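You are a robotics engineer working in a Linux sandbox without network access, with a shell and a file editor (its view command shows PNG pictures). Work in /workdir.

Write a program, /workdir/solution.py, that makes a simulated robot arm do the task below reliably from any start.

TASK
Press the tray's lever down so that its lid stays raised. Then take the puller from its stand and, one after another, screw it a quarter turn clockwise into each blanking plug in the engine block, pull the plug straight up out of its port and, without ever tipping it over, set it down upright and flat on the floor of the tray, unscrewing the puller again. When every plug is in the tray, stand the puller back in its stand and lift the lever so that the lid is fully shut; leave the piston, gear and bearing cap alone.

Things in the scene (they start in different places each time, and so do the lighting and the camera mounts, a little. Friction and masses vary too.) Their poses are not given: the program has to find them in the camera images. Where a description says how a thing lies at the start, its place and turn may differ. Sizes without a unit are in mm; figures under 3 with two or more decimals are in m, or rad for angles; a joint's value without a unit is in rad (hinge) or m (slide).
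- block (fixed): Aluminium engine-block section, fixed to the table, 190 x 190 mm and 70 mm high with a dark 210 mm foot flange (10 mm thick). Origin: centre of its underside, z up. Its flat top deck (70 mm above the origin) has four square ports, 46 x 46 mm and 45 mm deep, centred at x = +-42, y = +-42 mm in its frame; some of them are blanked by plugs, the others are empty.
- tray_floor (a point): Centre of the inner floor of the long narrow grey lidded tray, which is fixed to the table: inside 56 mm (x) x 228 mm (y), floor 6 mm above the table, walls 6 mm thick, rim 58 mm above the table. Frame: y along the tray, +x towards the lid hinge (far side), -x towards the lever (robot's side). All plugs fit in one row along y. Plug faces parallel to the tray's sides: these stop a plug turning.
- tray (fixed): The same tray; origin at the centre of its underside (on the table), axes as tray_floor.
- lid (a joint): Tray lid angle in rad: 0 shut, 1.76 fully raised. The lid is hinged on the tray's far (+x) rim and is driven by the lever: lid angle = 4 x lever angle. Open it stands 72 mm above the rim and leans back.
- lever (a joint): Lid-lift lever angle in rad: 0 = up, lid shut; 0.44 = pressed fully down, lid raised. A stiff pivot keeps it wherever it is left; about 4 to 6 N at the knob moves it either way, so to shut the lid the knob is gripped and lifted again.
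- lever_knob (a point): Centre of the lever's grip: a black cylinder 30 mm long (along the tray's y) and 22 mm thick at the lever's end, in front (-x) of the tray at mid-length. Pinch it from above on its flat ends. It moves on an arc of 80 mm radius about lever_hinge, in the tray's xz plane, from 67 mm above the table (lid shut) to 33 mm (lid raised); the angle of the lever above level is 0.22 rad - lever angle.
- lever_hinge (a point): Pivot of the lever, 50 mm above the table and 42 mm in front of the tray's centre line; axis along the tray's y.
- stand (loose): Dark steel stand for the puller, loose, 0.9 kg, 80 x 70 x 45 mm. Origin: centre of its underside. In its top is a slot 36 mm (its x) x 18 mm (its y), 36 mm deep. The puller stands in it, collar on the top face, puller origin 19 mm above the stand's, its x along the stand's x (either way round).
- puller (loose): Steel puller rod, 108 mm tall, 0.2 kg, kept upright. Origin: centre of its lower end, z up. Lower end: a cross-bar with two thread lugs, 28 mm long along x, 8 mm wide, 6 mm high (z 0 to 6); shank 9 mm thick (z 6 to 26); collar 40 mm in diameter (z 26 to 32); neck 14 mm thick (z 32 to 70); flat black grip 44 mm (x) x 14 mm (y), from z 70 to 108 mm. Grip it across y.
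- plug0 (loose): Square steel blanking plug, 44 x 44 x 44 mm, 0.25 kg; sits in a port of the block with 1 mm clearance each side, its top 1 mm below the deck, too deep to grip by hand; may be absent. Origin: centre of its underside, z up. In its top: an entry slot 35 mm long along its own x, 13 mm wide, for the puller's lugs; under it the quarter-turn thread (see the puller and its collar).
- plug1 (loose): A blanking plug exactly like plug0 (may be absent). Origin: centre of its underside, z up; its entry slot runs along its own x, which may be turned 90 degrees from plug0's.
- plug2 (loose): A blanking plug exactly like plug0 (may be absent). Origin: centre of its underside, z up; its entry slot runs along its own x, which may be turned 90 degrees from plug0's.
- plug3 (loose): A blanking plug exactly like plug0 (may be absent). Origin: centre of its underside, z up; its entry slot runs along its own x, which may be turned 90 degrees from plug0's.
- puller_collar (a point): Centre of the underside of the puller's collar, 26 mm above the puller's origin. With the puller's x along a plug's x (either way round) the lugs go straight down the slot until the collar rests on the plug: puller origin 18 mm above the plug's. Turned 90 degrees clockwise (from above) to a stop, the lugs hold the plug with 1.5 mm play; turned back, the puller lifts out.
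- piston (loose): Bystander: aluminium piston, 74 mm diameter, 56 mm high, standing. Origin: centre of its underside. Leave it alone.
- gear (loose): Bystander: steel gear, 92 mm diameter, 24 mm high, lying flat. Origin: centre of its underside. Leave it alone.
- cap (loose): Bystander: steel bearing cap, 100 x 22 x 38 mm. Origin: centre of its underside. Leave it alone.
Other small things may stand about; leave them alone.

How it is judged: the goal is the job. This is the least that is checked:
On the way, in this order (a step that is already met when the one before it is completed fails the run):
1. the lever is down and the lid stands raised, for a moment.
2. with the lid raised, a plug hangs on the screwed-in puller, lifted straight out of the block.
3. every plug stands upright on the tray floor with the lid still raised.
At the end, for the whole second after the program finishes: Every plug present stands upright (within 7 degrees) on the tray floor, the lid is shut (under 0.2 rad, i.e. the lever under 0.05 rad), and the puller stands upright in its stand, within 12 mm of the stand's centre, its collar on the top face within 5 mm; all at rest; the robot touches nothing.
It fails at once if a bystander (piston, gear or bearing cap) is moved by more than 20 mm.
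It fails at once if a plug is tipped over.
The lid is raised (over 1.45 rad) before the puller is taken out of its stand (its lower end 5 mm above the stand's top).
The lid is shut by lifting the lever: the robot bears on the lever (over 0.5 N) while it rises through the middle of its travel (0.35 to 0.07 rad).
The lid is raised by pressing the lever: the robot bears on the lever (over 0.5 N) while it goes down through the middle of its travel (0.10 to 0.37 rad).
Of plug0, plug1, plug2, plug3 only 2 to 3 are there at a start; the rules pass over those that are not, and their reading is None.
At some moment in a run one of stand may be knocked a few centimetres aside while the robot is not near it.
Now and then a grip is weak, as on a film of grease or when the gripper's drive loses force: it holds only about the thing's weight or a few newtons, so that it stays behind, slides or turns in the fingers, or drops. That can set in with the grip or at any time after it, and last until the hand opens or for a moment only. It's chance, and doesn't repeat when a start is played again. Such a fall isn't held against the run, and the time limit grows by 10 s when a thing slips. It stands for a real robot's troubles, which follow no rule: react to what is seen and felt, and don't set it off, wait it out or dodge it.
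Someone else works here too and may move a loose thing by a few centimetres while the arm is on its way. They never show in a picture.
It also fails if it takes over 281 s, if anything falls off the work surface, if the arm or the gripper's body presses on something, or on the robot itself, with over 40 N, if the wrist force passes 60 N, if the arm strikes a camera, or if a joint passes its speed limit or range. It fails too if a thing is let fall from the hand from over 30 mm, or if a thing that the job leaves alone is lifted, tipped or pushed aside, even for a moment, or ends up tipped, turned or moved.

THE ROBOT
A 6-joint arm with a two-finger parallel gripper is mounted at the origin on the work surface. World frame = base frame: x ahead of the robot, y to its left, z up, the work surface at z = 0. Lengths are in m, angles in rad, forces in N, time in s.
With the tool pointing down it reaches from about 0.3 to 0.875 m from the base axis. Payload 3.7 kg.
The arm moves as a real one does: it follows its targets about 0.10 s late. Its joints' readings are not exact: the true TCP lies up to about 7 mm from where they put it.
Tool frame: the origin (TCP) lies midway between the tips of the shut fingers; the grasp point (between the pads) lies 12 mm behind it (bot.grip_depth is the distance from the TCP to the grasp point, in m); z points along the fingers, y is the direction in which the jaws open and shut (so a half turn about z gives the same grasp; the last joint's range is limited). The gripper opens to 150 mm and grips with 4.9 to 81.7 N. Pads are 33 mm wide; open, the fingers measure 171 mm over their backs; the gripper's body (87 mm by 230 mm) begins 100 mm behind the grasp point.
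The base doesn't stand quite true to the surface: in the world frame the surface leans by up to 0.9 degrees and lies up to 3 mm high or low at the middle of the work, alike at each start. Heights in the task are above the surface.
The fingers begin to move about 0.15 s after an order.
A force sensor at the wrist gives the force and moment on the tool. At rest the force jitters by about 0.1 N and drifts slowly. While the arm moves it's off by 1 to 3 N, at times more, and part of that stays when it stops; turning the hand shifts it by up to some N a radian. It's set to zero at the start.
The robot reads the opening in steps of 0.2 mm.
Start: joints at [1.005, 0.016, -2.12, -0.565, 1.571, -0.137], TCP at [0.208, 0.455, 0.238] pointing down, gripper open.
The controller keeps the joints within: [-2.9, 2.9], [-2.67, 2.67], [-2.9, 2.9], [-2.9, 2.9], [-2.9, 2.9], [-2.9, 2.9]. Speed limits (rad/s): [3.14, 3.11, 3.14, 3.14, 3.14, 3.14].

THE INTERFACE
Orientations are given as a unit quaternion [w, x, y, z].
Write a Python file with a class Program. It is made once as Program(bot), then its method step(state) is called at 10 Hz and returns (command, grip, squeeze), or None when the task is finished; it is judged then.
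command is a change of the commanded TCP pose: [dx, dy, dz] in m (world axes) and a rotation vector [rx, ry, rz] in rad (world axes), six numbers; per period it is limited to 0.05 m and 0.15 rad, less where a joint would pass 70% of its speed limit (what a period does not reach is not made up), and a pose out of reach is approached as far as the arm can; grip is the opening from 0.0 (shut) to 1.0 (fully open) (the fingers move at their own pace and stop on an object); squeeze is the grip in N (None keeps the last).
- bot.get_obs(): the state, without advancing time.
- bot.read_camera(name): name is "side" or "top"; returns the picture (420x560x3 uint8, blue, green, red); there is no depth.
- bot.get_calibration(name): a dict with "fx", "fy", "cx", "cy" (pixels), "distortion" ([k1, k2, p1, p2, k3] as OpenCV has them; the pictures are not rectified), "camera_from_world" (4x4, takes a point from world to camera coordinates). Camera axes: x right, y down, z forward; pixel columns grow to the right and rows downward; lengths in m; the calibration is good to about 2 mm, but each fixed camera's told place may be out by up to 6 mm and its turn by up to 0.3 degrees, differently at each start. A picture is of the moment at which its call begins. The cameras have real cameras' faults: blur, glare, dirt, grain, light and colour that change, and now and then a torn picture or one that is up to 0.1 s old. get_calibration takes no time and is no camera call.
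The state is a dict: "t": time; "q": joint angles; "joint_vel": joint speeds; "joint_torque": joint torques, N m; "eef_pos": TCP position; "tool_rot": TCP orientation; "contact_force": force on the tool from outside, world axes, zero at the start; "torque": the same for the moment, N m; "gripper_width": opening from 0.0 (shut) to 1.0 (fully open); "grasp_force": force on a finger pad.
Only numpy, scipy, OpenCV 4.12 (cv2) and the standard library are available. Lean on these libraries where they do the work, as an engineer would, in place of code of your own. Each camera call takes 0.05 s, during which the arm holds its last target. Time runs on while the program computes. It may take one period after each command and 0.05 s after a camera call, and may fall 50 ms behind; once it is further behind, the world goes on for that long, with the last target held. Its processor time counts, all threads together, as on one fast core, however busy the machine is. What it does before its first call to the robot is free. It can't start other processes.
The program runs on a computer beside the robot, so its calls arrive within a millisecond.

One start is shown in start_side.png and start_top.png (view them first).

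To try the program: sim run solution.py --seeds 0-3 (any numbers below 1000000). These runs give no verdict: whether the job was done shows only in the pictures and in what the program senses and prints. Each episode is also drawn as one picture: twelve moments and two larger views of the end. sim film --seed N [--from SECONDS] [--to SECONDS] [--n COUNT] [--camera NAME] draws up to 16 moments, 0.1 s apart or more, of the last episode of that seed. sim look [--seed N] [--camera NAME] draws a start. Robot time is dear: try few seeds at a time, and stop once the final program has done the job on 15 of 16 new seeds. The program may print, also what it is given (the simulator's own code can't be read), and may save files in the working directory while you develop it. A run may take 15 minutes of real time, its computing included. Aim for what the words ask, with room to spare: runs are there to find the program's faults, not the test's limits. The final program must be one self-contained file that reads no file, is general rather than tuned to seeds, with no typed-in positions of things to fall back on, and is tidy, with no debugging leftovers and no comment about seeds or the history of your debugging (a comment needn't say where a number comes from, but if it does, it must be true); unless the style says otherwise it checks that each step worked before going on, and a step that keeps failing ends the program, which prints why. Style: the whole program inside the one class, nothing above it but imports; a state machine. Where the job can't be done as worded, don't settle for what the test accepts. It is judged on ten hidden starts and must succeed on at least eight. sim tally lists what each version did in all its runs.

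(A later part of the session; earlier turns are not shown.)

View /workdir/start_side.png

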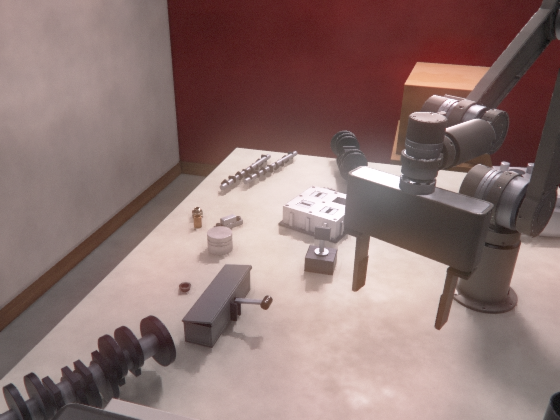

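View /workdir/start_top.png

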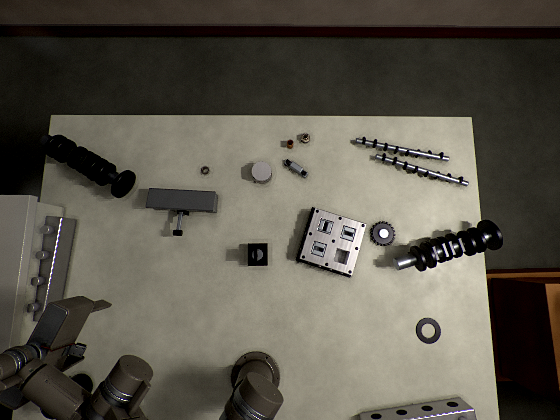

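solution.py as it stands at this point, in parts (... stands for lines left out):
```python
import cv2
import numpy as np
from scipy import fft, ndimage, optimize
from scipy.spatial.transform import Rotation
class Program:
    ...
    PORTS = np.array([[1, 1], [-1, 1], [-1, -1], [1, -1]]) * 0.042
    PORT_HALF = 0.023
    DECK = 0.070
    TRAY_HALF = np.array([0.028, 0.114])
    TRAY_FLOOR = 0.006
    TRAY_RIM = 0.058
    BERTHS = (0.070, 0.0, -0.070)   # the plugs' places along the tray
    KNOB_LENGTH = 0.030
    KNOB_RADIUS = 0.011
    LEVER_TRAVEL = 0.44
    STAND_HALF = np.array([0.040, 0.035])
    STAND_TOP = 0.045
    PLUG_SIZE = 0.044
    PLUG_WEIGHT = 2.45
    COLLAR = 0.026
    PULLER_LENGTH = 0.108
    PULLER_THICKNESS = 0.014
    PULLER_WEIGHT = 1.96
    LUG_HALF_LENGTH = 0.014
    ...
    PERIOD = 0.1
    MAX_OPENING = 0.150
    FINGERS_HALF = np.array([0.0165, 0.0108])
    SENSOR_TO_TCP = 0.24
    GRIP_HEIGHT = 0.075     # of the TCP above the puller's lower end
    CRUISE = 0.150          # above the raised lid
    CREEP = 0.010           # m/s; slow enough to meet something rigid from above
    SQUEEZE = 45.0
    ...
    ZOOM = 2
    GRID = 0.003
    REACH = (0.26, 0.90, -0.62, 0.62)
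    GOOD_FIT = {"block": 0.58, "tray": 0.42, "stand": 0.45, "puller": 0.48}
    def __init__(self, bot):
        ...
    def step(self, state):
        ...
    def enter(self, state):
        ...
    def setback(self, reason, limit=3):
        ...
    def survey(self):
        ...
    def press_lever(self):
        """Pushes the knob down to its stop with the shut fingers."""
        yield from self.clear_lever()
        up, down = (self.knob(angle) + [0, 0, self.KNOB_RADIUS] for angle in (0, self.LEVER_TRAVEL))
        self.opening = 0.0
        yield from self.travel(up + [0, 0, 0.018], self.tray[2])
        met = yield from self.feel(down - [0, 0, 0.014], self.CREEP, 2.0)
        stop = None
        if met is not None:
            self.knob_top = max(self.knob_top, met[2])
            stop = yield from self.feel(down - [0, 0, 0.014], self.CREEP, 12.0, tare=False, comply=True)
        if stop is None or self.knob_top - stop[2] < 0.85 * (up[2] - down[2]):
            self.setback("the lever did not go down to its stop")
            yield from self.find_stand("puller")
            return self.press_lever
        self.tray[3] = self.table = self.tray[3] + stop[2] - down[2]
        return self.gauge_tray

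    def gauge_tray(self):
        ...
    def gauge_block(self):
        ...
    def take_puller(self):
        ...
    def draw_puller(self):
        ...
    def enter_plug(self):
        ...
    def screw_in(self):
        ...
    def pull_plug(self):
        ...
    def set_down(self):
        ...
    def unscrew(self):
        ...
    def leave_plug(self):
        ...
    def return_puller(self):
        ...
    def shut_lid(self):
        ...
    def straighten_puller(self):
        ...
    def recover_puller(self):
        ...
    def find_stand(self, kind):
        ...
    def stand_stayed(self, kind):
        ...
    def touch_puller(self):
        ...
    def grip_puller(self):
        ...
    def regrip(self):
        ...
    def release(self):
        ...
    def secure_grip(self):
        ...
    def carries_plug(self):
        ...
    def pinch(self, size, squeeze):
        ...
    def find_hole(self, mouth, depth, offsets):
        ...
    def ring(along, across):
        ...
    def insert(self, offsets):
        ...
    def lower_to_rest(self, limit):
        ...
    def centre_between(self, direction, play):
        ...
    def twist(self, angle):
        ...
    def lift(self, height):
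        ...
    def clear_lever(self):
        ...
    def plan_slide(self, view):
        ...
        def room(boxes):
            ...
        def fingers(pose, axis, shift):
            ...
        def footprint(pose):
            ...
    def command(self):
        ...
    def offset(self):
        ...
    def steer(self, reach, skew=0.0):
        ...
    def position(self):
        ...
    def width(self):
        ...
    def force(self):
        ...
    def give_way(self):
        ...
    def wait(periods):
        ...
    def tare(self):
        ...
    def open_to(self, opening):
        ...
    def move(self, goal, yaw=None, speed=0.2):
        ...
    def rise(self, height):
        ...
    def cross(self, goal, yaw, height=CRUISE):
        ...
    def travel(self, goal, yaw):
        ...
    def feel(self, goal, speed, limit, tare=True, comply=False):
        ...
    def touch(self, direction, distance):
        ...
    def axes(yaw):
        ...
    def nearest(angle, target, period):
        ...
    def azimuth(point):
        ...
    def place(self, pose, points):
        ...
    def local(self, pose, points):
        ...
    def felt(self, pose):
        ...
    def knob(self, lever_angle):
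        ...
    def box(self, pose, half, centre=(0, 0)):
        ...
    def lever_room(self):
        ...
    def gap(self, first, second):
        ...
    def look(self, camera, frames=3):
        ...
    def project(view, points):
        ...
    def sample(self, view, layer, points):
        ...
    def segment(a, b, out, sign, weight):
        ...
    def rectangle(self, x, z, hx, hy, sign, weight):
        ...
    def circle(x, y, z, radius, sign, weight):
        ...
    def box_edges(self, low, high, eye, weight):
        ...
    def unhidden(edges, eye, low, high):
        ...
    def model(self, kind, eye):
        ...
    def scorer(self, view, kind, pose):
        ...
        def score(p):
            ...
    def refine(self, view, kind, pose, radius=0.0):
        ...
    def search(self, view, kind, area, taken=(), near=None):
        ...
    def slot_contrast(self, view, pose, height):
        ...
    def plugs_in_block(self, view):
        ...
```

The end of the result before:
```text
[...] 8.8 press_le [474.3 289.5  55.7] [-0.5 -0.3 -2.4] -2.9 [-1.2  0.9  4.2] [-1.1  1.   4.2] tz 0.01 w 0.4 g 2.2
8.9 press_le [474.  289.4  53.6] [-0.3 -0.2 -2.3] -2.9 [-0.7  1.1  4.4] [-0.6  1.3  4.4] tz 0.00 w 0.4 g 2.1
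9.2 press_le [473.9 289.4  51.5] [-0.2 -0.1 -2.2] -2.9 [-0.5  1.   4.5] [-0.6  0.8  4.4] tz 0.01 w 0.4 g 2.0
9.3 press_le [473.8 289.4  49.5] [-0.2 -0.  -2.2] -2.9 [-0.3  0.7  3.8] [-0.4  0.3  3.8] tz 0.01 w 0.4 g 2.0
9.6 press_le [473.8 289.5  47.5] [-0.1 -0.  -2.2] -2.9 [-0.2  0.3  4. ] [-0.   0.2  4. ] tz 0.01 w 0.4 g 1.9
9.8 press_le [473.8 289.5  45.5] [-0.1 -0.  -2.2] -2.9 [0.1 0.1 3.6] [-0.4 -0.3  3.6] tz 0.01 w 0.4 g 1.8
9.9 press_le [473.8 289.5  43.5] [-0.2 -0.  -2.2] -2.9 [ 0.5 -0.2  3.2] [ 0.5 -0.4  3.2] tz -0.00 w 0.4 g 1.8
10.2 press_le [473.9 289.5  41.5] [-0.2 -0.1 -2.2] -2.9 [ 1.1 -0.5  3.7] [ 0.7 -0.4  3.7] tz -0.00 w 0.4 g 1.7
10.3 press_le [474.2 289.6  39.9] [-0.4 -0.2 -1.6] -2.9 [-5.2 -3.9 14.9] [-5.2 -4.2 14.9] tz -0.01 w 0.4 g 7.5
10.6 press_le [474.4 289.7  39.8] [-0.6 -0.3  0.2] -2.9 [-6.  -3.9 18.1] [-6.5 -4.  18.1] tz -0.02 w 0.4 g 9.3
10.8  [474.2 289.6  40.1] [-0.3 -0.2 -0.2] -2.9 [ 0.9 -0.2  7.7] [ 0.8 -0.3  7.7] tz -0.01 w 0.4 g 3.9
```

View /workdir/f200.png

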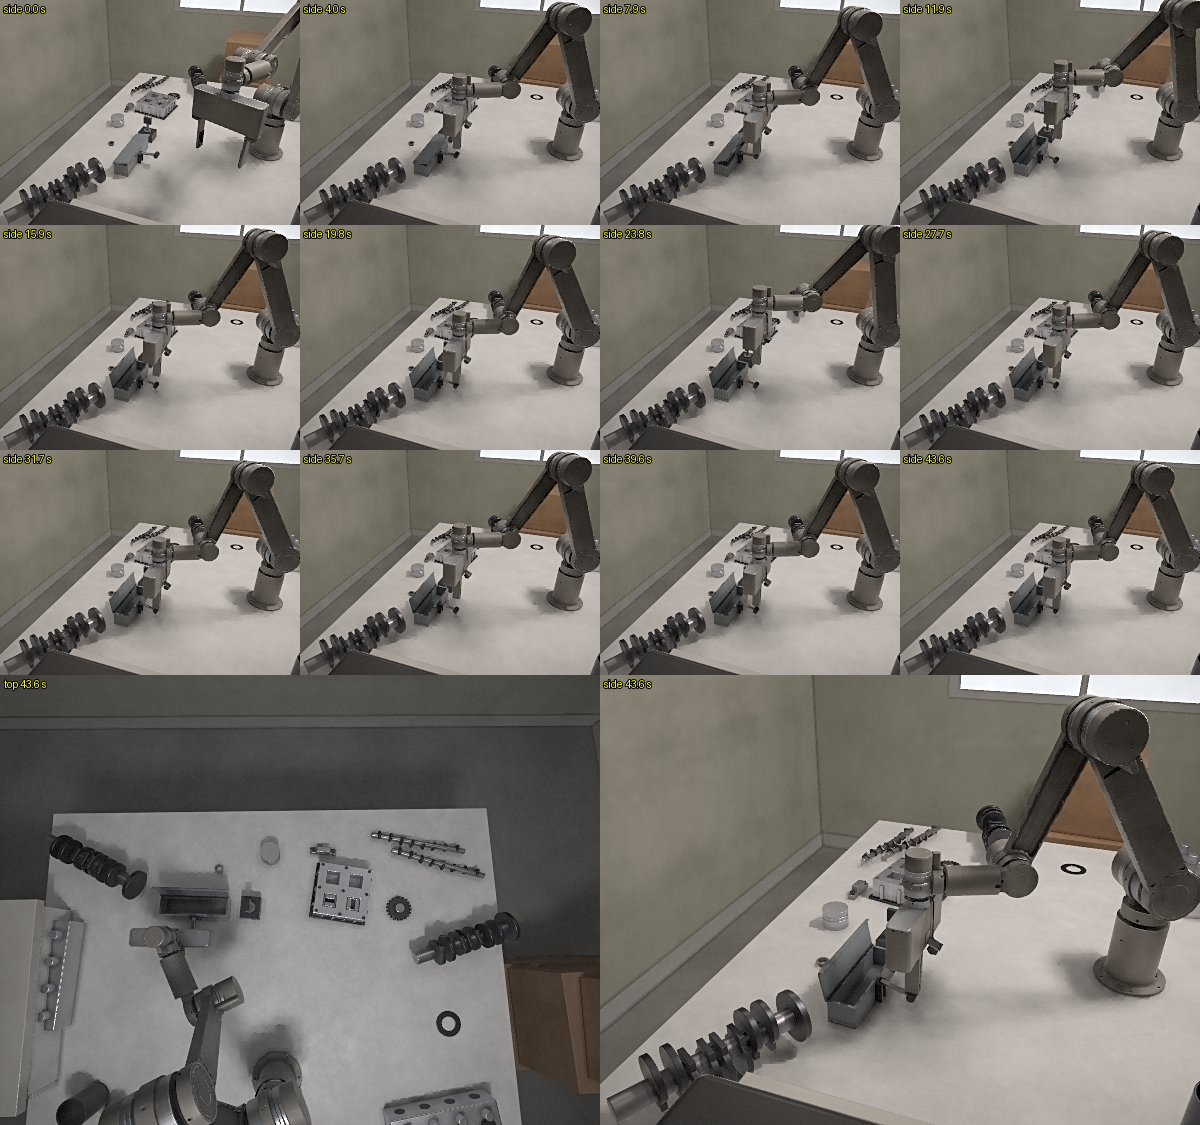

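```bash
cd /workdir; python3 - <<'E'
s=open('solution.py').read()
x='''        if stop is None or self.knob_top - stop[2] < 0.85 * (up[2] - down[2]):
'''
assert x in s
s=s.replace(x,'''        # The lid may start a little ajar, so less than the whole travel is asked for.
        if stop is None or self.knob_top - stop[2] < 0.6 * (up[2] - down[2]):
''')
open('solution.py','w').write(s)
E
cat > ends.py <<'E'
import sys,glob,cv2,numpy as np,os
T=[]
for s in sys.argv[1:]:
    im=cv2.imread(max(glob.glob(f'pics/film_*_{s}.png'),key=os.path.getmtime))
    a=im[820:1000,120:450];b=im[840:1060,730:1000]
    m=im[450:675,300:900][40:190]
    t=np.hstack([cv2.resize(a,(495,270)),cv2.resize(b,(331,270),interpolation=cv2.INTER_CUBIC)])
    cv2.putText(t,s,(5,20),0,.7,(0,255,255),2);T.append(t)
while len(T)%2:T.append(0*T[0])
cv2.imwrite('z.png',np.vstack([np.hstack(T[i:i+2]) for i in range(0,len(T),2)]))
E
python3 ends.py 201 202 203 204 205 206 207; sim film --seed 204 --from 163 --to 191 --n 4 --camera top
```

View /workdir/z.png

```text
picture: /workdir/pics/part_1_204.png
```

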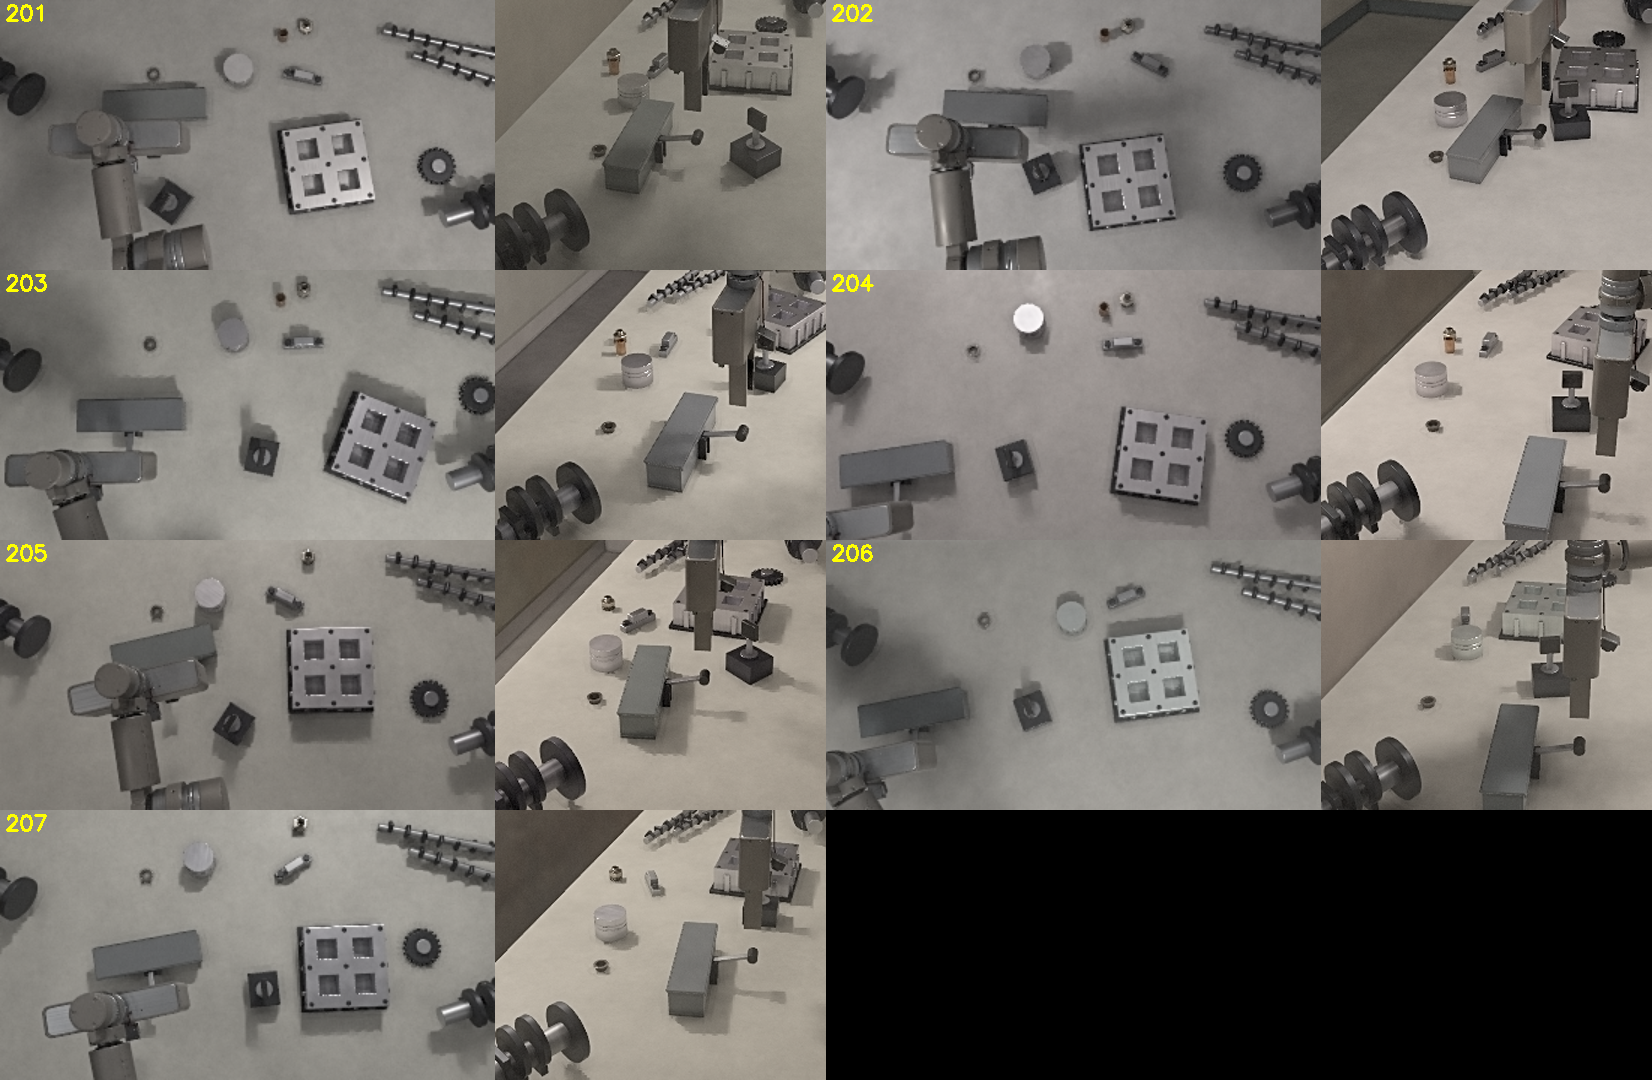

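View /workdir/pics/part_1_204.png

```bash
cd /workdir; sed -n '/def clear_lever/,/# -* vision/p' solution.py
```

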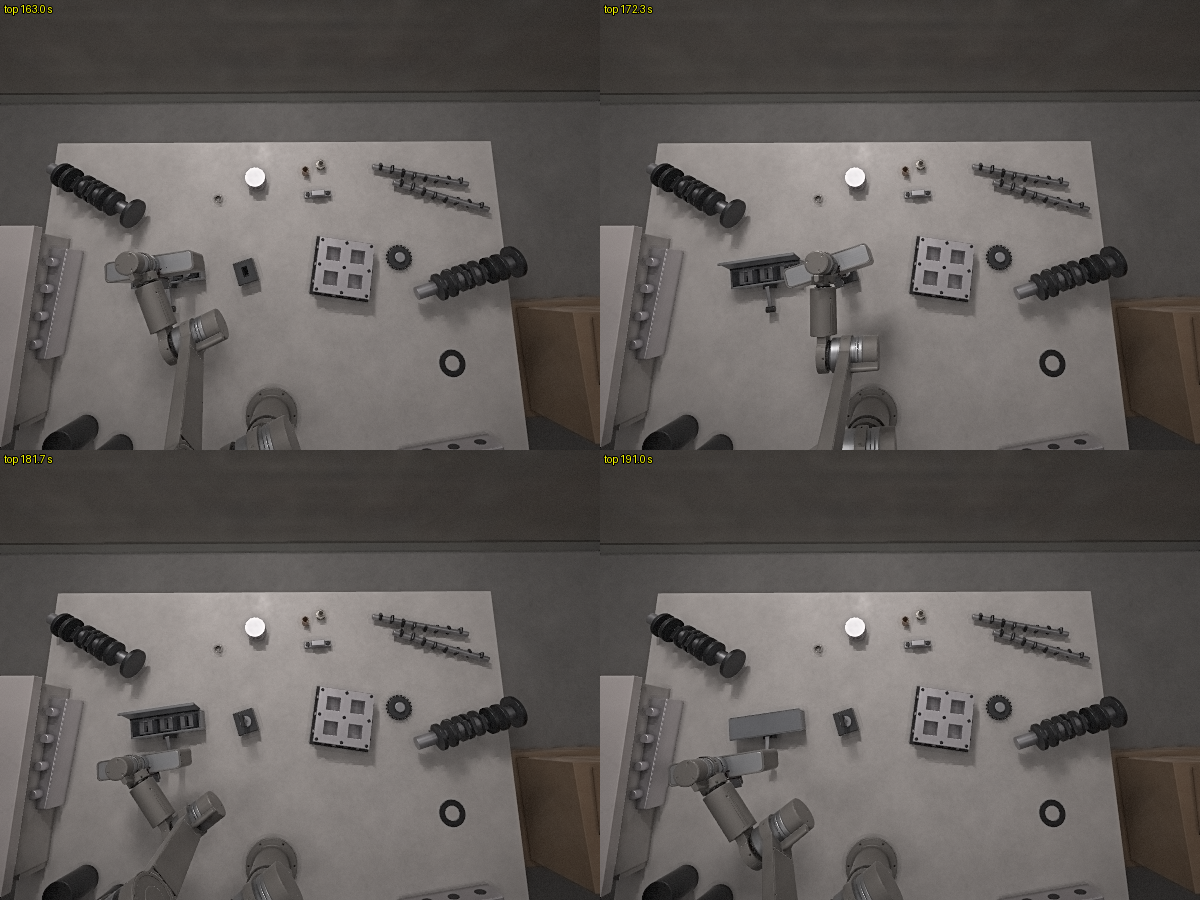

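```text
    def clear_lever(self):
        """Slides the stand away if it is in the way of the lever or the fingers on it."""
        while self.gap(self.box(self.seen["stand"], self.STAND_HALF), self.lever_room()) < 0:
            self.setback("the stand is in the lever's way", 4)
            yield from self.find_stand("puller")
            axis, shift, slide = self.plan_slide(self.look("top"))
            yield
            if (yield from self.touch_puller()):
                size = 2 * self.STAND_HALF[axis]
                hold = self.place(self.stand, (*shift, 0.026))
                yield from self.open_to(size + 0.036)
                yaw = self.nearest(self.stand[2] + (1 - axis) * np.pi / 2, self.azimuth(hold), np.pi)
                yield from self.move((*hold[:2], self.aim[2]), yaw)
                yield from self.move(hold + [0, 0, 0.058])
                if (yield from self.feel(hold, self.CREEP, 4.0)) is None and (yield from self.pinch(size, 18.0)):
                    yield from self.feel(self.aim + [*slide, 0.001], 0.025, 20.0, tare=False)
                yield from self.open_to(size + 0.020)
            yield from self.find_stand("puller")

    def plan_slide(self, view):
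        """Chooses where to hold the stand, and the shortest slide over bare table that frees the lever."""
        stand, tray = self.seen["stand"], self.seen["tray"]
        fixed = [self.box(tray, (0.042, 0.125)), self.box(tray, (0.012, 0.016), (-0.120, 0)),
                 self.box(tray, (0.040, 0.012), (-0.075, 0)), self.box(self.seen["block"], (0.105, 0.105))]

        def room(boxes):
            return min(self.gap(a, b) for a in boxes for b in fixed)

        def fingers(pose, axis, shift):
            out, half = np.eye(2)[axis], np.where(np.arange(2) == axis, 0.0145, self.FINGERS_HALF[0])
            return [self.box(pose, half, shift + s * out * (self.STAND_HALF[axis] + 0.0145)) for s in (-1, 1)]

        holds = [(axis, np.eye(2)[1 - axis] * s) for axis in (1, 0) for s in (0, -0.010, 0.010, -0.020, 0.020)]
        axis, shift = max(holds, key=lambda hold: min(0.025, room(fingers(stand, *hold))))

        def footprint(pose):
            return [self.box(pose, self.STAND_HALF)] + fingers(pose, axis, shift)

        least = min(0.015, room(footprint(stand)) - 0.001)
        patch = np.stack(np.meshgrid(*[np.linspace(-0.065, 0.065, 40)] * 2, [0.0]), axis=-1).reshape(-1, 3)
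        options = []
        for heading in np.linspace(0, 2 * np.pi, 16, endpoint=False):
            for distance in np.arange(0.01, 0.15, 0.01):
                pose = stand + distance * self.axes(heading)[0]
                if room(footprint(pose)) < least or np.hypot(*pose[:2]) < 0.36:
                    break
                if self.gap(self.box(pose, self.STAND_HALF), self.lever_room()) > 0.020:
                    spots = self.place(pose, patch)
                    spots = spots[np.linalg.norm(spots[:, :2] - stand[:2], axis=1) > 0.06]
                    clutter = np.abs(self.sample(view, "slope", spots)).mean()
                    options.append((distance + 0.3 * clutter, pose[:2] - stand[:2]))
                    break
        if not options:
            raise RuntimeError("there is no room to slide the stand clear of the lever")
        return axis, shift, min(options, key=lambda option: option[0])[1]

    # ------------------------------------------------------------------ motion and touch

    def command(self):
        position = self.aim - self.offset()
        rotation = Rotation.from_euler("xz", [np.pi, self.yaw])
        change = np.concatenate([position - self.sent, (rotation * self.sent_rotation.inv()).as_rotvec()])
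        self.sent, self.sent_rotation = position, rotation
        return change

    def offset(self):
        """From the TCP to the steered point."""
        return self.skew * self.axes(self.yaw)[0] - [0, 0, self.reach]

    def steer(self, reach, skew=0.0):
        """Changes the steered point without moving the hand."""
        tcp = self.aim - self.offset()
        self.reach, self.skew = reach, skew
        self.aim = tcp + self.offset()

    def position(self):
        return self.obs["eef_pos"] + self.offset()

    def width(self):
        return self.obs["gripper_width"] * self.MAX_OPENING

    def force(self):
        """Force on the steered point; its level part comes from the moment, which is far less noisy."""
        wrench = self.wrenches[-1] - self.zero
        arm = self.SENSOR_TO_TCP + self.reach
        return np.array([-wrench[4] / arm, wrench[3] / arm, wrench[2]])

    def give_way(self):
        """Shifts the target a little along the sideways force."""
        side = self.force()[:2]
        size = np.linalg.norm(side)
        if size > 0.3:
            self.aim = self.aim + np.append(side / size * min(0.001, (size - 0.3) * 7e-5), 0)

    @staticmethod
    def wait(periods):
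        for _ in range(periods):
            yield

    def tare(self):
        yield from self.wait(2)
        self.zero = np.mean(self.wrenches, axis=0)

    def open_to(self, opening):
        self.opening = opening
        for _ in range(15):
            yield
            if self.width() > opening - 0.003:
                return

    def move(self, goal, yaw=None, speed=0.2):
        """A smooth straight move through free space."""
        start, start_yaw = self.aim, self.yaw
        way, turn = np.array(goal) - start, 0.0 if yaw is None else yaw - start_yaw
        length = np.linalg.norm(way)
        if length < 1e-4 and abs(turn) < 1e-3:
            return
        steps = int(np.ceil(max(length / speed, 2.5 * np.sqrt(length), abs(turn) / 0.85) / self.PERIOD))
        for share in (1 - np.cos(np.linspace(0, np.pi, steps + 1)[1:])) / 2:
            self.aim, self.yaw = start + share * way, start_yaw + share * turn
            yield
        yield from self.wait(2)

    def rise(self, height):
        yield from self.move((*self.aim[:2], max(self.aim[2], self.table + height)))

    def cross(self, goal, yaw, height=CRUISE):
        """Up, and across to above goal."""
        yield from self.rise(height)
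        yield from self.move((*goal[:2], self.aim[2]), yaw)

    def travel(self, goal, yaw):
        yield from self.cross(goal, yaw)
        yield from self.move(goal)

    def feel(self, goal, speed, limit, tare=True, comply=False):
        """Moves towards goal until a force over limit opposes; returns where, or None."""
        if tare:
            yield from self.tare()
        way = np.array(goal) - self.aim
        left = np.linalg.norm(way)
        direction = way / left
        pressed, lag = False, 2
        while left > 0 or lag > 0 or pressed:
            push = -self.force() @ direction
            was_pressed, pressed = pressed, push > limit
            if pressed and (was_pressed or push > limit + 5.0):
                met = self.position()
                self.aim = self.aim + direction * ((met - self.aim) @ direction - 0.0003)
                yield from self.wait(3)
                return met
            if not pressed:
                advance = min(left, speed * self.PERIOD)
                self.aim = self.aim + direction * advance
                lag -= left == 0
                left -= advance
                if comply:
                    self.give_way()
            yield
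        return None

    def touch(self, direction, distance):
        """Feels sideways for a wall."""
        return (yield from self.feel(self.aim + direction * distance, 0.013, 1.2))

    # ------------------------------------------------------------------ geometry

    @staticmethod
    def axes(yaw):
        c, s = np.cos(yaw), np.sin(yaw)
        return np.array([[c, s, 0], [-s, c, 0]])

    @staticmethod
    def nearest(angle, target, period):
        return angle + period * np.round((target - angle) / period)

    @staticmethod
    def azimuth(point):
        return np.arctan2(point[1], point[0])

    def place(self, pose, points):
        """From the frame of a thing at pose to the world."""
        out = np.array(points, float)
        out[..., :2] = out[..., :2] @ self.axes(pose[2])[:, :2] + pose[:2]
        if len(pose) > 3:
            out[..., 2] += pose[3]
        return out

    def local(self, pose, points):
        return (points[..., :2] - pose[:2]) @ self.axes(pose[2])[:, :2].T

    def felt(self, pose):
        """From a pose that the top camera sees to the arm's readings, by the places touched so far."""
        point, scale = complex(*pose[:2]), 1.0
        pairs = [(complex(*seen), complex(*felt)) for seen, felt in self.anchors.values()]
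        if len(pairs) == 2:
            scale = (pairs[1][1] - pairs[0][1]) / (pairs[1][0] - pairs[0][0])
        if pairs:
            point = pairs[0][1] + scale * (point - pairs[0][0])
        return np.array([point.real, point.imag, pose[2] + np.angle(scale), self.table])

    def knob(self, lever_angle):
        """The centre of the lever's knob."""
        rise = self.LEVER_TRAVEL / 2 - lever_angle
        return self.place(self.tray, (-0.042 - 0.080 * np.cos(rise), 0, 0.050 + 0.080 * np.sin(rise)))

    def box(self, pose, half, centre=(0, 0)):
        """A rectangle on the table, centred at a point of the frame at pose."""
        return np.append(self.place(pose, centre), pose[2]), np.array(half)

    def lever_room(self):
        """The patch of table that the lever and the fingers on it need."""
        return self.box(self.seen["tray"], (0.055, 0.038), (-0.095, 0))

    def gap(self, first, second):
        """The widest gap between two rectangles along any of their axes; negative if they overlap."""
        gaps = []
        for (pose, half), (other, other_half) in ((first, second), (second, first)):
            extent = np.abs(self.axes(other[2] - pose[2])[:, :2]).T @ other_half
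            gaps.append(np.max(np.abs(self.local(pose, other)) - half - extent))
        return max(gaps)

    # ------------------------------------------------------------------ vision
```

```bash
cd /workdir; cat > fz.py <<'E'
import pickle,numpy as np
from solution import Program
class B:
    def get_calibration(s,n): return s.d['cal'][n]
    def read_camera(s,n): return s.d[n][0]
b=B();b.d=pickle.load(open('data/s4.pkl','rb'));p=Program(b);v=p.look('top');r=np.random.default_rng(0)
n=bad=0;cl=[]
while n<150:
    tray=np.array([r.uniform(.52,.66),r.uniform(.13,.25),r.uniform(-.2,.2)]);st=np.array([r.uniform(.41,.62),r.uniform(0,.16),r.uniform(-.8,.8)])
    p.seen=dict(tray=tray,stand=st,block=np.array([r.uniform(.45,.62),r.uniform(-.3,-.12),r.uniform(-.4,.3)]));S=p.box(st,p.STAND_HALF)
    if p.gap(S,p.lever_room())>=0 or p.gap(S,p.box(tray,(.05,.13)))<.01 or p.gap(S,p.box(p.seen['block'],(.105,.105)))<.01 or np.linalg.norm(p.place(tray,(-.12,0))-st[:2])<.04: continue
    n+=1
    try:
        ax,sh,sl=p.plan_slide(v);out=np.eye(2)[ax];half=np.where(np.arange(2)==ax,.0145,.0165)
        cl.append(min(p.gap(p.box(st,half,sh+s*out*(p.STAND_HALF[ax]+.0145)),o) for s in(-1,1) for o in(p.box(tray,(.042,.125)),p.box(tray,(.012,.016),(-.12,0)),p.box(tray,(.04,.012),(-.075,0)))))
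    except RuntimeError: bad+=1
print(bad,np.percentile(cl,[0,5,25,50])*1000)
E
python3 fz.py
```

```bash
cd /workdir; md5sum solution.py; sim run solution.py --seeds 300-303 | grep -v drawn; sim run solution.py --seeds 304-307 | grep -v drawn
```

```text
0 [-5.52302741  0.72305645 19.75532009 28.41035383]
```

```text
b66dceb3b155cbd8741a1e4c1133fdaa  solution.py
seed 300: ran (154.49 s, 2.04 s of it while the program computed)
  peaks (forces smoothed over 0.04 s; joint_speed as a share of its limit): {'wrist_N': 28.27, 'joint_speed': 0.49}
  printed:
    Done: 2 plugs in the tray, puller in its stand, lid shut
seed 301: ran (155.73 s, 1.88 s of it while the program computed)
  peaks (forces smoothed over 0.04 s; joint_speed as a share of its limit): {'wrist_N': 27.0, 'joint_speed': 0.47}
  printed:
    Done: 2 plugs in the tray, puller in its stand, lid shut
seed 302: ran (188.67 s, 2.02 s of it while the program computed)
  peaks (forces smoothed over 0.04 s; joint_speed as a share of its limit): {'wrist_N': 26.31, 'joint_speed': 0.57}
  printed:
    71 s: the grip on the puller is unsound; gripping afresh
    Done: 3 plugs in the tray, puller in its stand, lid shut
seed 303: ran (190.21 s, 1.76 s of it while the program computed)
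  peaks (forces smoothed over 0.04 s; joint_speed as a share of its limit): {'wrist_N': 26.29, 'joint_speed': 0.48}; upsets: ['stand knocked at 61.6 s']
  printed:
    Done: 3 plugs in the tray, puller in its stand, lid shut
4 run
seed 304: ran (189.25 s, 1.7 s of it while the program computed)
  peaks (forces smoothed over 0.04 s; joint_speed as a share of its limit): {'wrist_N': 28.47, 'joint_speed': 0.55}
  printed:
    70 s: the grip on the puller is unsound; gripping afresh
    Done: 3 plugs in the tray, puller in its stand, lid shut
seed 305: ran (155.7 s, 1.45 s of it while the program computed)
  peaks (forces smoothed over 0.04 s; joint_speed as a share of its limit): {'wrist_N': 27.36, 'joint_speed': 0.55}; upsets: ['stand knocked at 15.7 s']
  printed:
    58 s: the grip on the puller is unsound; gripping afresh
    Done: 2 plugs in the tray, puller in its stand, lid shut
seed 306: ran (155.45 s, 1.3 s of it while the program computed)
  peaks (forces smoothed over 0.04 s; joint_speed as a share of its limit): {'wrist_N': 30.57, 'joint_speed': 0.5}
  printed:
    Done: 2 plugs in the tray, puller in its stand, lid shut
seed 307: ran (154.27 s, 1.23 s of it while the program computed)
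  peaks (forces smoothed over 0.04 s; joint_speed as a share of its limit): {'wrist_N': 28.04, 'joint_speed': 0.5}
  printed:
    Done: 2 plugs in the tray, puller in its stand, lid shut
4 run
```

```bash
cd /workdir; sim run solution.py --seeds 308-311 | grep -v drawn; sim run solution.py --seeds 312-315 | grep -v drawn; python3 ends.py 300 301 302 303 304 305 306 307 308 309 310 311 312 313 314 315
```

View /workdir/z.png

```text
seed 308: ran (156.92 s, 1.37 s of it while the program computed)
  peaks (forces smoothed over 0.04 s; joint_speed as a share of its limit): {'wrist_N': 24.83, 'joint_speed': 0.45}; upsets: ['stand knocked at 14.3 s']
  printed:
    Done: 2 plugs in the tray, puller in its stand, lid shut
seed 309: ran (162.48 s, 1.33 s of it while the program computed)
  peaks (forces smoothed over 0.04 s; joint_speed as a share of its limit): {'wrist_N': 25.62, 'joint_speed': 0.45}; upsets: ['stand knocked at 17.7 s']
  printed:
    72 s: the grip on the puller is unsound; gripping afresh
    Done: 2 plugs in the tray, puller in its stand, lid shut
seed 310: ran (185.67 s, 1.32 s of it while the program computed)
  peaks (forces smoothed over 0.04 s; joint_speed as a share of its limit): {'wrist_N': 24.49, 'joint_speed': 0.56}
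  printed:
    Done: 3 plugs in the tray, puller in its stand, lid shut
seed 311: ran (162.13 s, 2.38 s of it while the program computed)
  peaks (forces smoothed over 0.04 s; joint_speed as a share of its limit): {'wrist_N': 25.97, 'joint_speed': 0.55}; upsets: ['stand knocked at 47.4 s']
  printed:
    53 s: the stand seems to have moved; trying again
    Done: 2 plugs in the tray, puller in its stand, lid shut
4 run
seed 312: ran (153.98 s, 2.03 s of it while the program computed)
  peaks (forces smoothed over 0.04 s; joint_speed as a share of its limit): {'wrist_N': 27.59, 'joint_speed': 0.47}; upsets: ['stand knocked at 11.6 s']
  printed:
    Done: 2 plugs in the tray, puller in its stand, lid shut
seed 313: ran (218.12 s, 2.67 s of it while the program computed)
  peaks (forces smoothed over 0.04 s; joint_speed as a share of its limit): {'wrist_N': 28.34, 'joint_speed': 0.49}; upsets: ['stand knocked at 35.6 s']
  printed:
    1 s: the stand is in the lever's way; trying again
    83 s: the grip on the puller is unsound; gripping afresh
    Done: 3 plugs in the tray, puller in its stand, lid shut
seed 314: ran (156.47 s, 1.72 s of it while the program computed)
  peaks (forces smoothed over 0.04 s; joint_speed as a share of its limit): {'wrist_N': 29.65, 'joint_speed': 0.53}; upsets: ['stand knocked at 32.9 s']
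  printed:
    58 s: the grip on the puller is unsound; gripping afresh
    Done: 2 plugs in the tray, puller in its stand, lid shut
seed 315: ran (191.59 s, 1.44 s of it while the program computed)
  peaks (forces smoothed over 0.04 s; joint_speed as a share of its limit): {'wrist_N': 26.54, 'joint_speed': 0.5}; upsets: ['stand knocked at 10.1 s']
  printed:
    Done: 3 plugs in the tray, puller in its stand, lid shut
4 run
```

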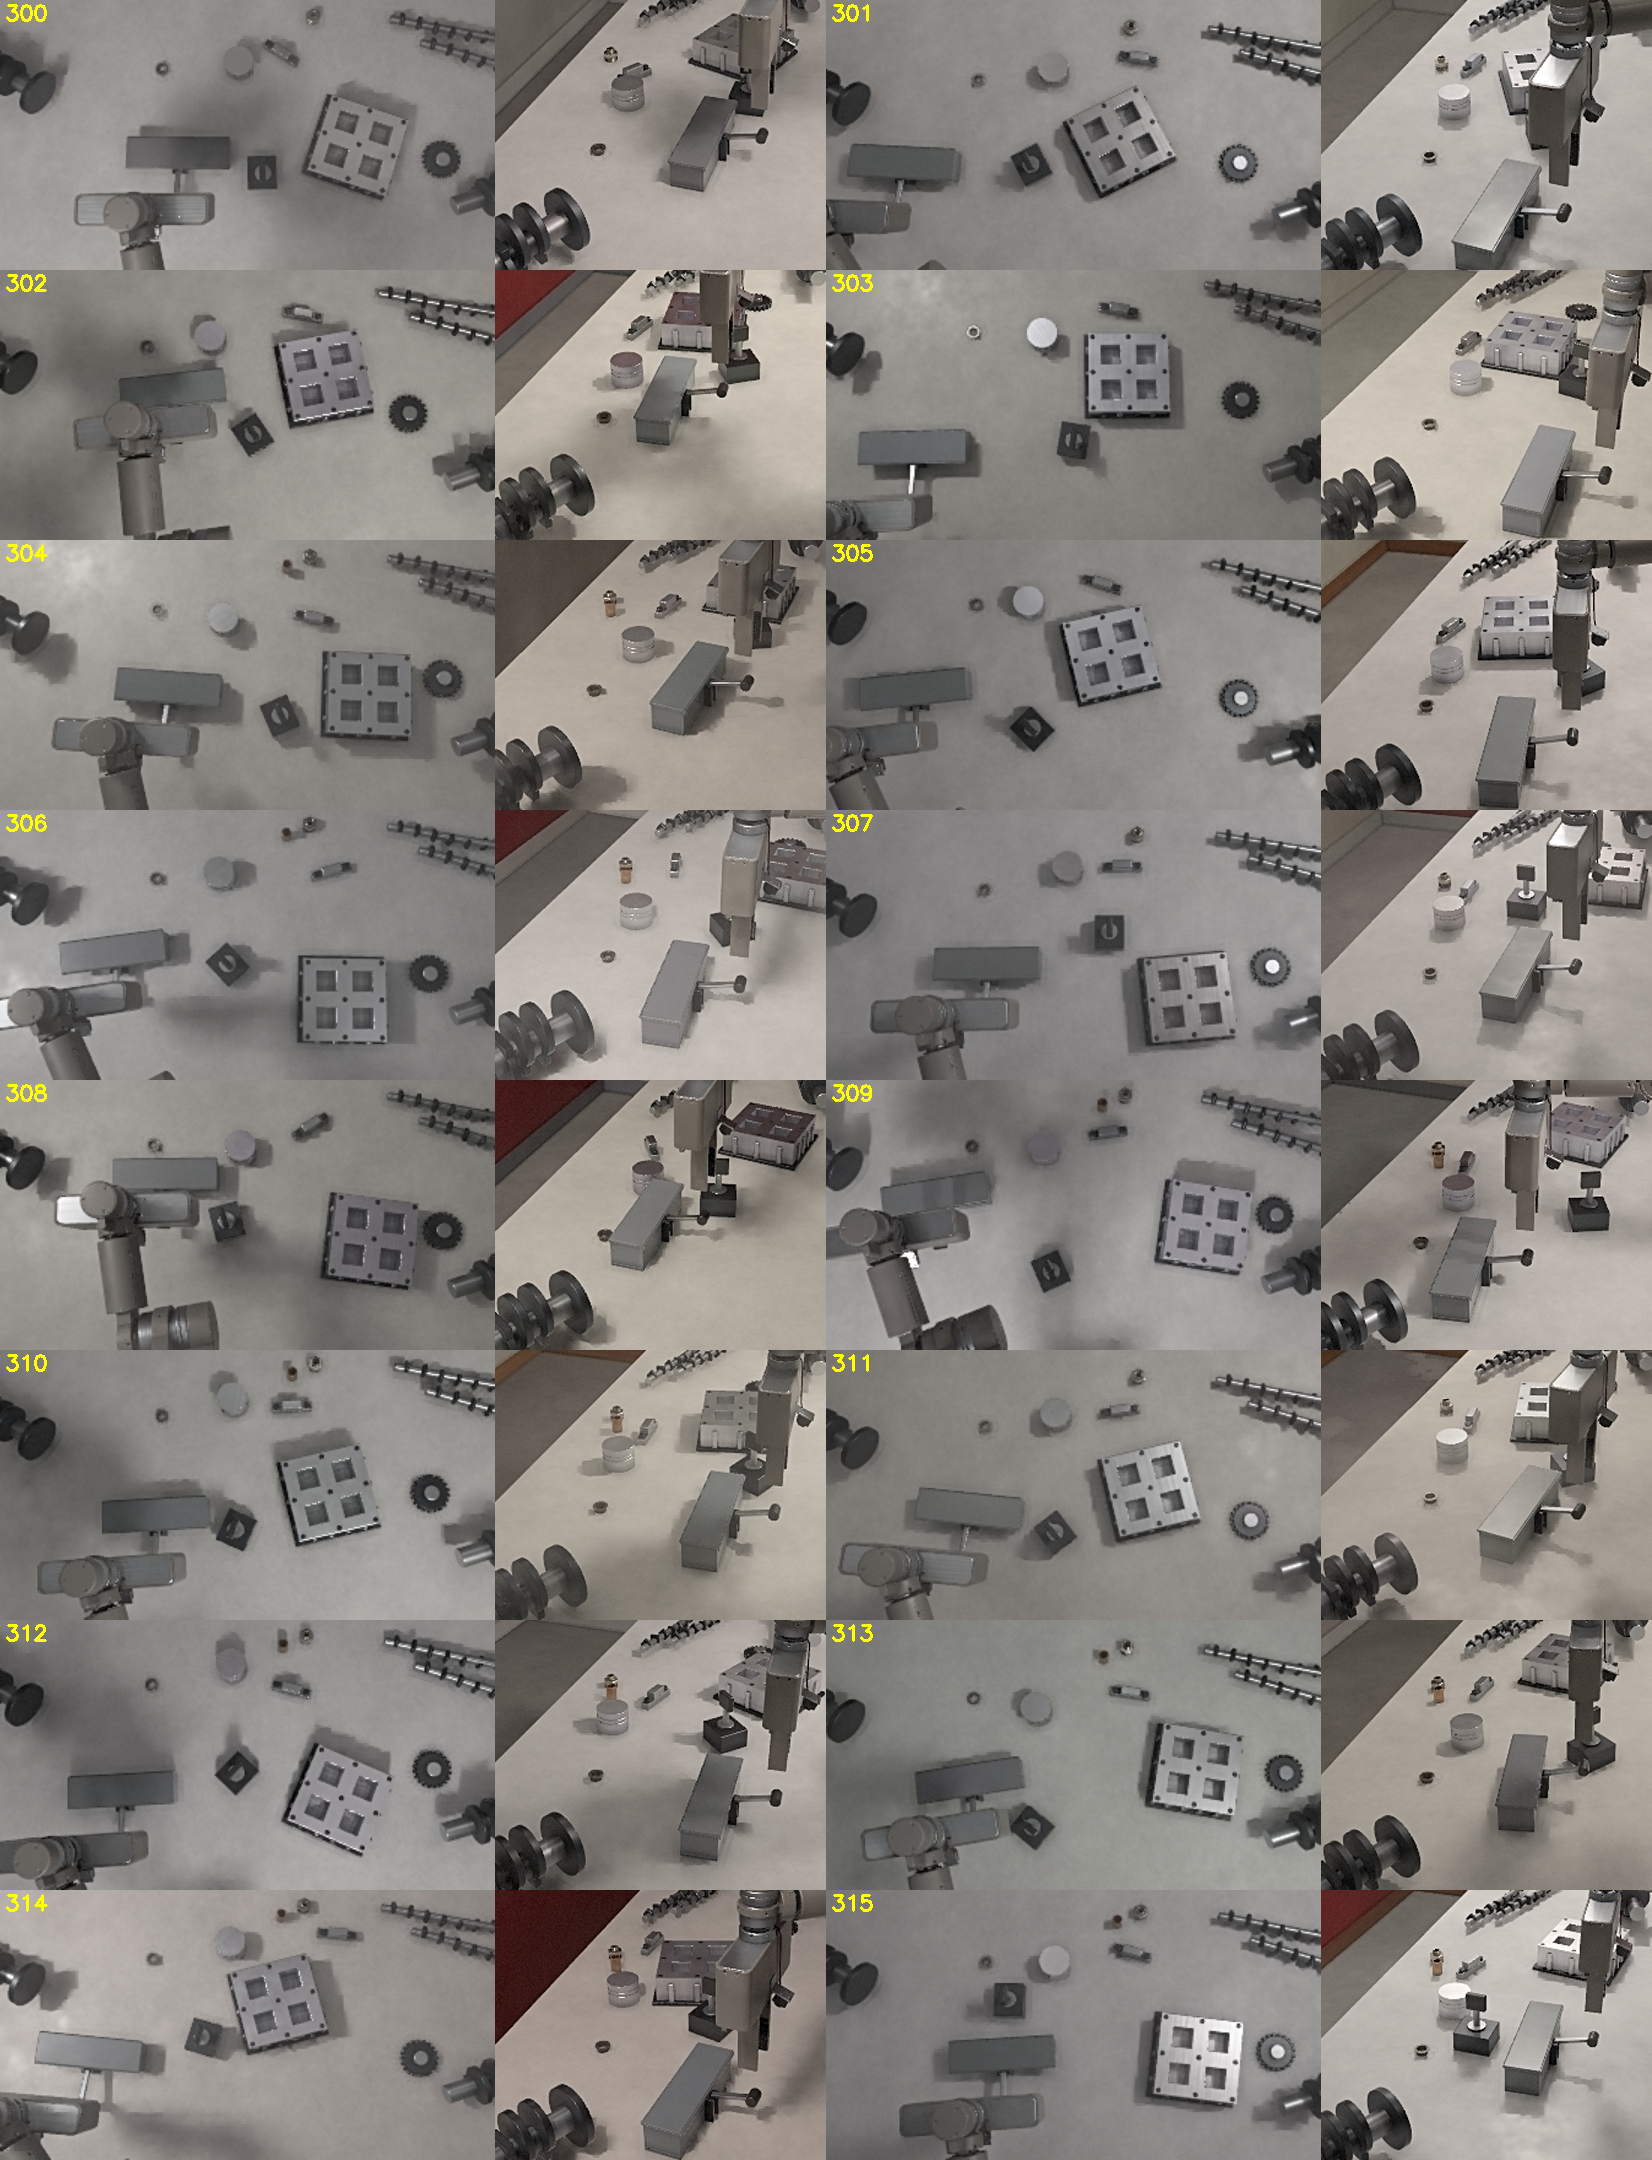

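```bash
cd /workdir; cat > tr.py <<'E'
import subprocess,cv2,numpy as np
E=dict(zip(range(300,316),[154.5,155.7,188.7,190.2,189.3,155.7,155.5,154.3,156.9,162.5,185.7,162.1,154,218.1,156.5,191.6]));T=[]
for s,t in E.items():
    o=subprocess.run(f'sim film --seed {s} --from {t-9.5} --to {t-9} --n 2 --camera top'.split(),capture_output=True,text=True).stdout
    im=cv2.imread(o.split()[-1]);k=im.shape[0]/450
    c=cv2.resize(im[int(190*k):int(310*k),int(100*k):int(280*k)],(450,300),interpolation=cv2.INTER_CUBIC);c=(255*(c/255)**.6).astype('u1')
    cv2.putText(c,str(s),(5,20),0,.7,(0,0,255),2);T.append(c)
cv2.imwrite('z.png',np.vstack([np.hstack(T[i:i+4]) for i in range(0,16,4)]))
E
python3 tr.py; sim tally; md5sum solution.py; grep -n -i "seed\|debug\|dbg\|open(" solution.py
```

View /workdir/z.png

```text
versions 1-1: 2 runs
version 2, grab.py: 64 runs, on seeds 0-23,100-139; peak wrist force 0 N, highest fall 0 mm, largest shift of a thing to be left alone 0 mm
version 3, exp1.py: 1 runs, on seeds 1; peak wrist force 50 N, highest fall 0 mm, largest shift of a thing to be left alone 0 mm
version 4, dev.py: 1 runs, on seeds 1; peak wrist force 26 N, highest fall 1 mm, largest shift of a thing to be left alone 0 mm
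version 5, dev.py: 4 runs, on seeds 2-5; peak wrist force 39 N, highest fall 2 mm, largest shift of a thing to be left alone 0 mm
version 6, dev.py: 4 runs, on seeds 6-9; peak wrist force 29 N, highest fall 2 mm, largest shift of a thing to be left alone 0 mm
version 7, injB.py: 1 runs, on seeds 8; peak wrist force 24 N, highest fall 0 mm, largest shift of a thing to be left alone 0 mm
version 8, injA.py: 1 runs, on seeds 7; peak wrist force 24 N, highest fall 0 mm, largest shift of a thing to be left alone 0 mm
version 9, injA.py: 1 runs, on seeds 7; peak wrist force 23 N, highest fall 8 mm, largest shift of a thing to be left alone 0 mm
version 10, injB.py: 1 runs, on seeds 8; peak wrist force 25 N, highest fall 8 mm, largest shift of a thing to be left alone 0 mm
version 11, solution.py: 8 runs, on seeds 200-207; peak wrist force 29 N, highest fall 2 mm, largest shift of a thing to be left alone 0 mm
version 12, dev.py: 1 runs, on seeds 200; peak wrist force 23 N, highest fall 0 mm, largest shift of a thing to be left alone 0 mm
version 13, solution.py as it stands: 16 runs, on seeds 300-315; peak wrist force 31 N, highest fall 2 mm, largest shift of a thing to be left alone 0 mm
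b66dceb3b155cbd8741a1e4c1133fdaa  solution.py
```

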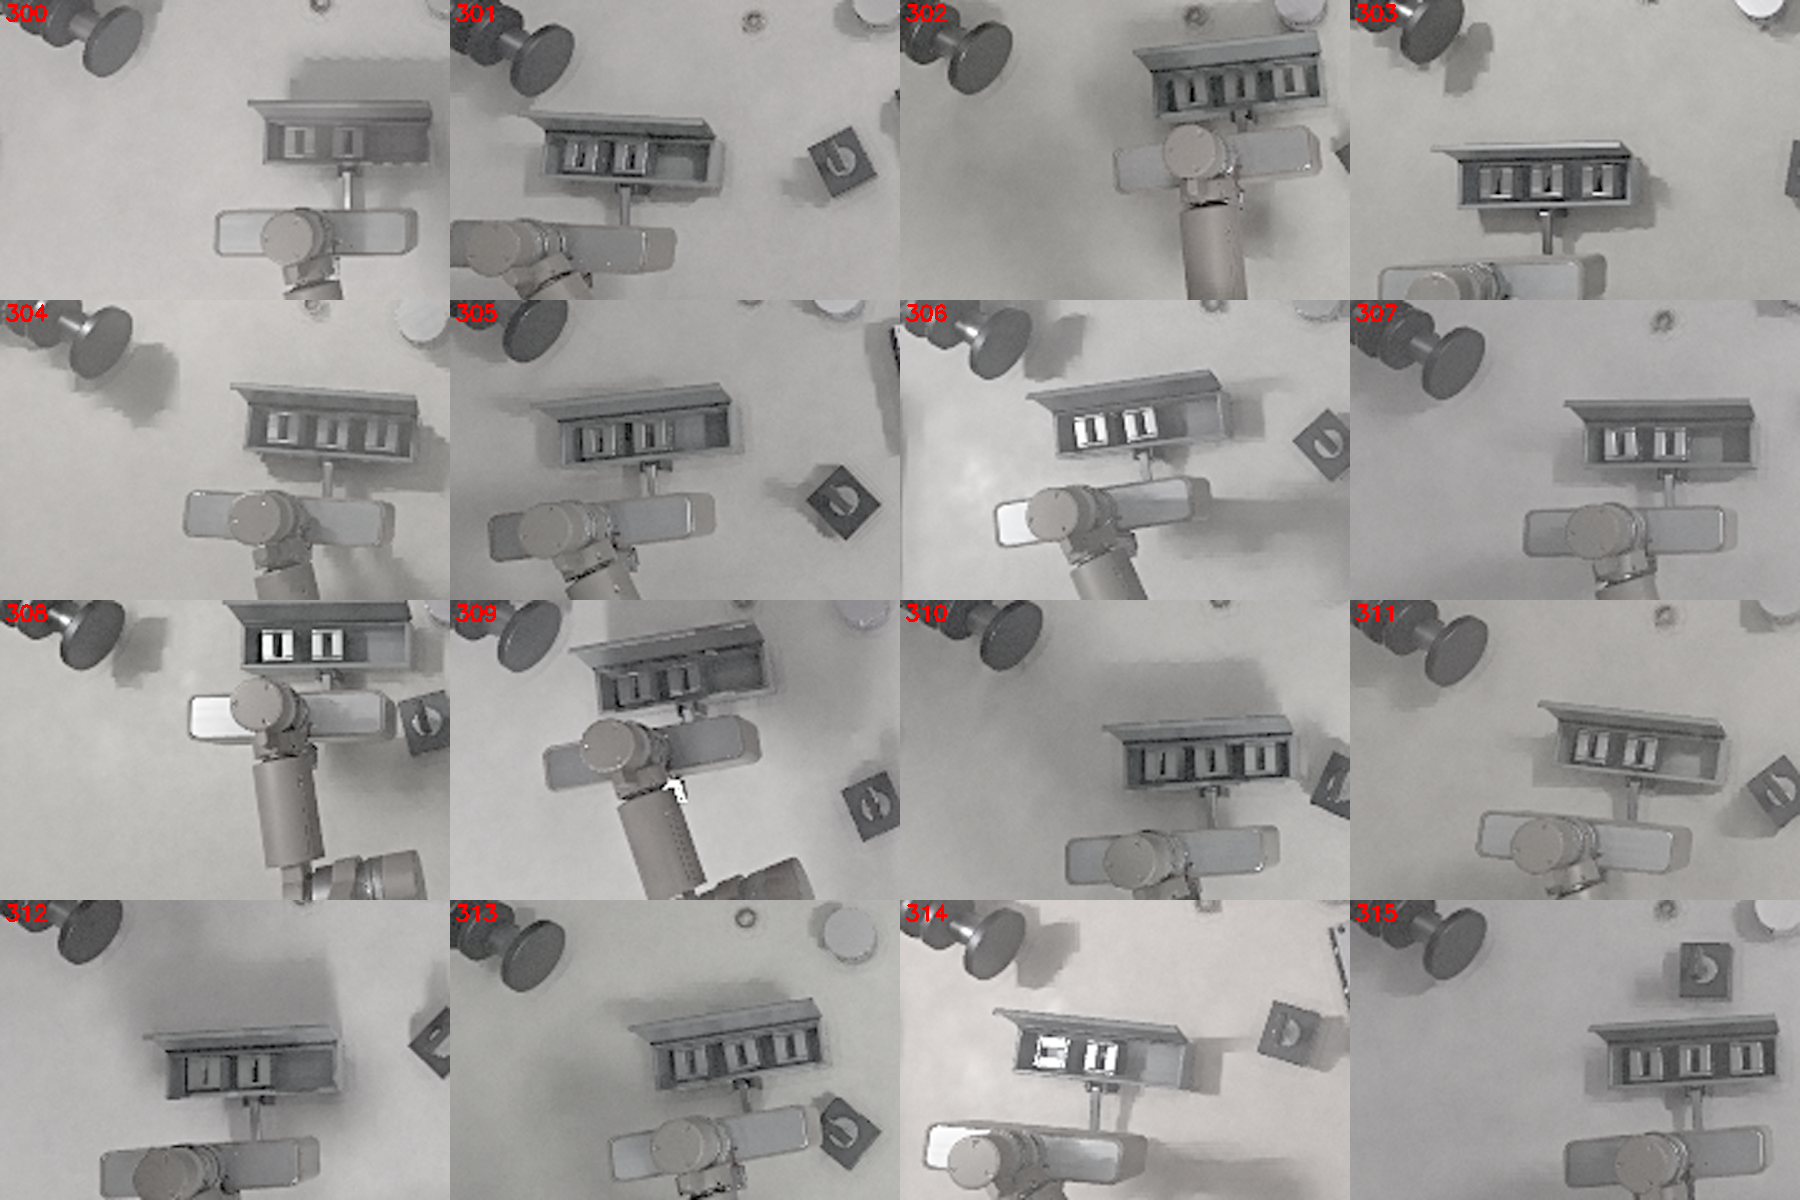

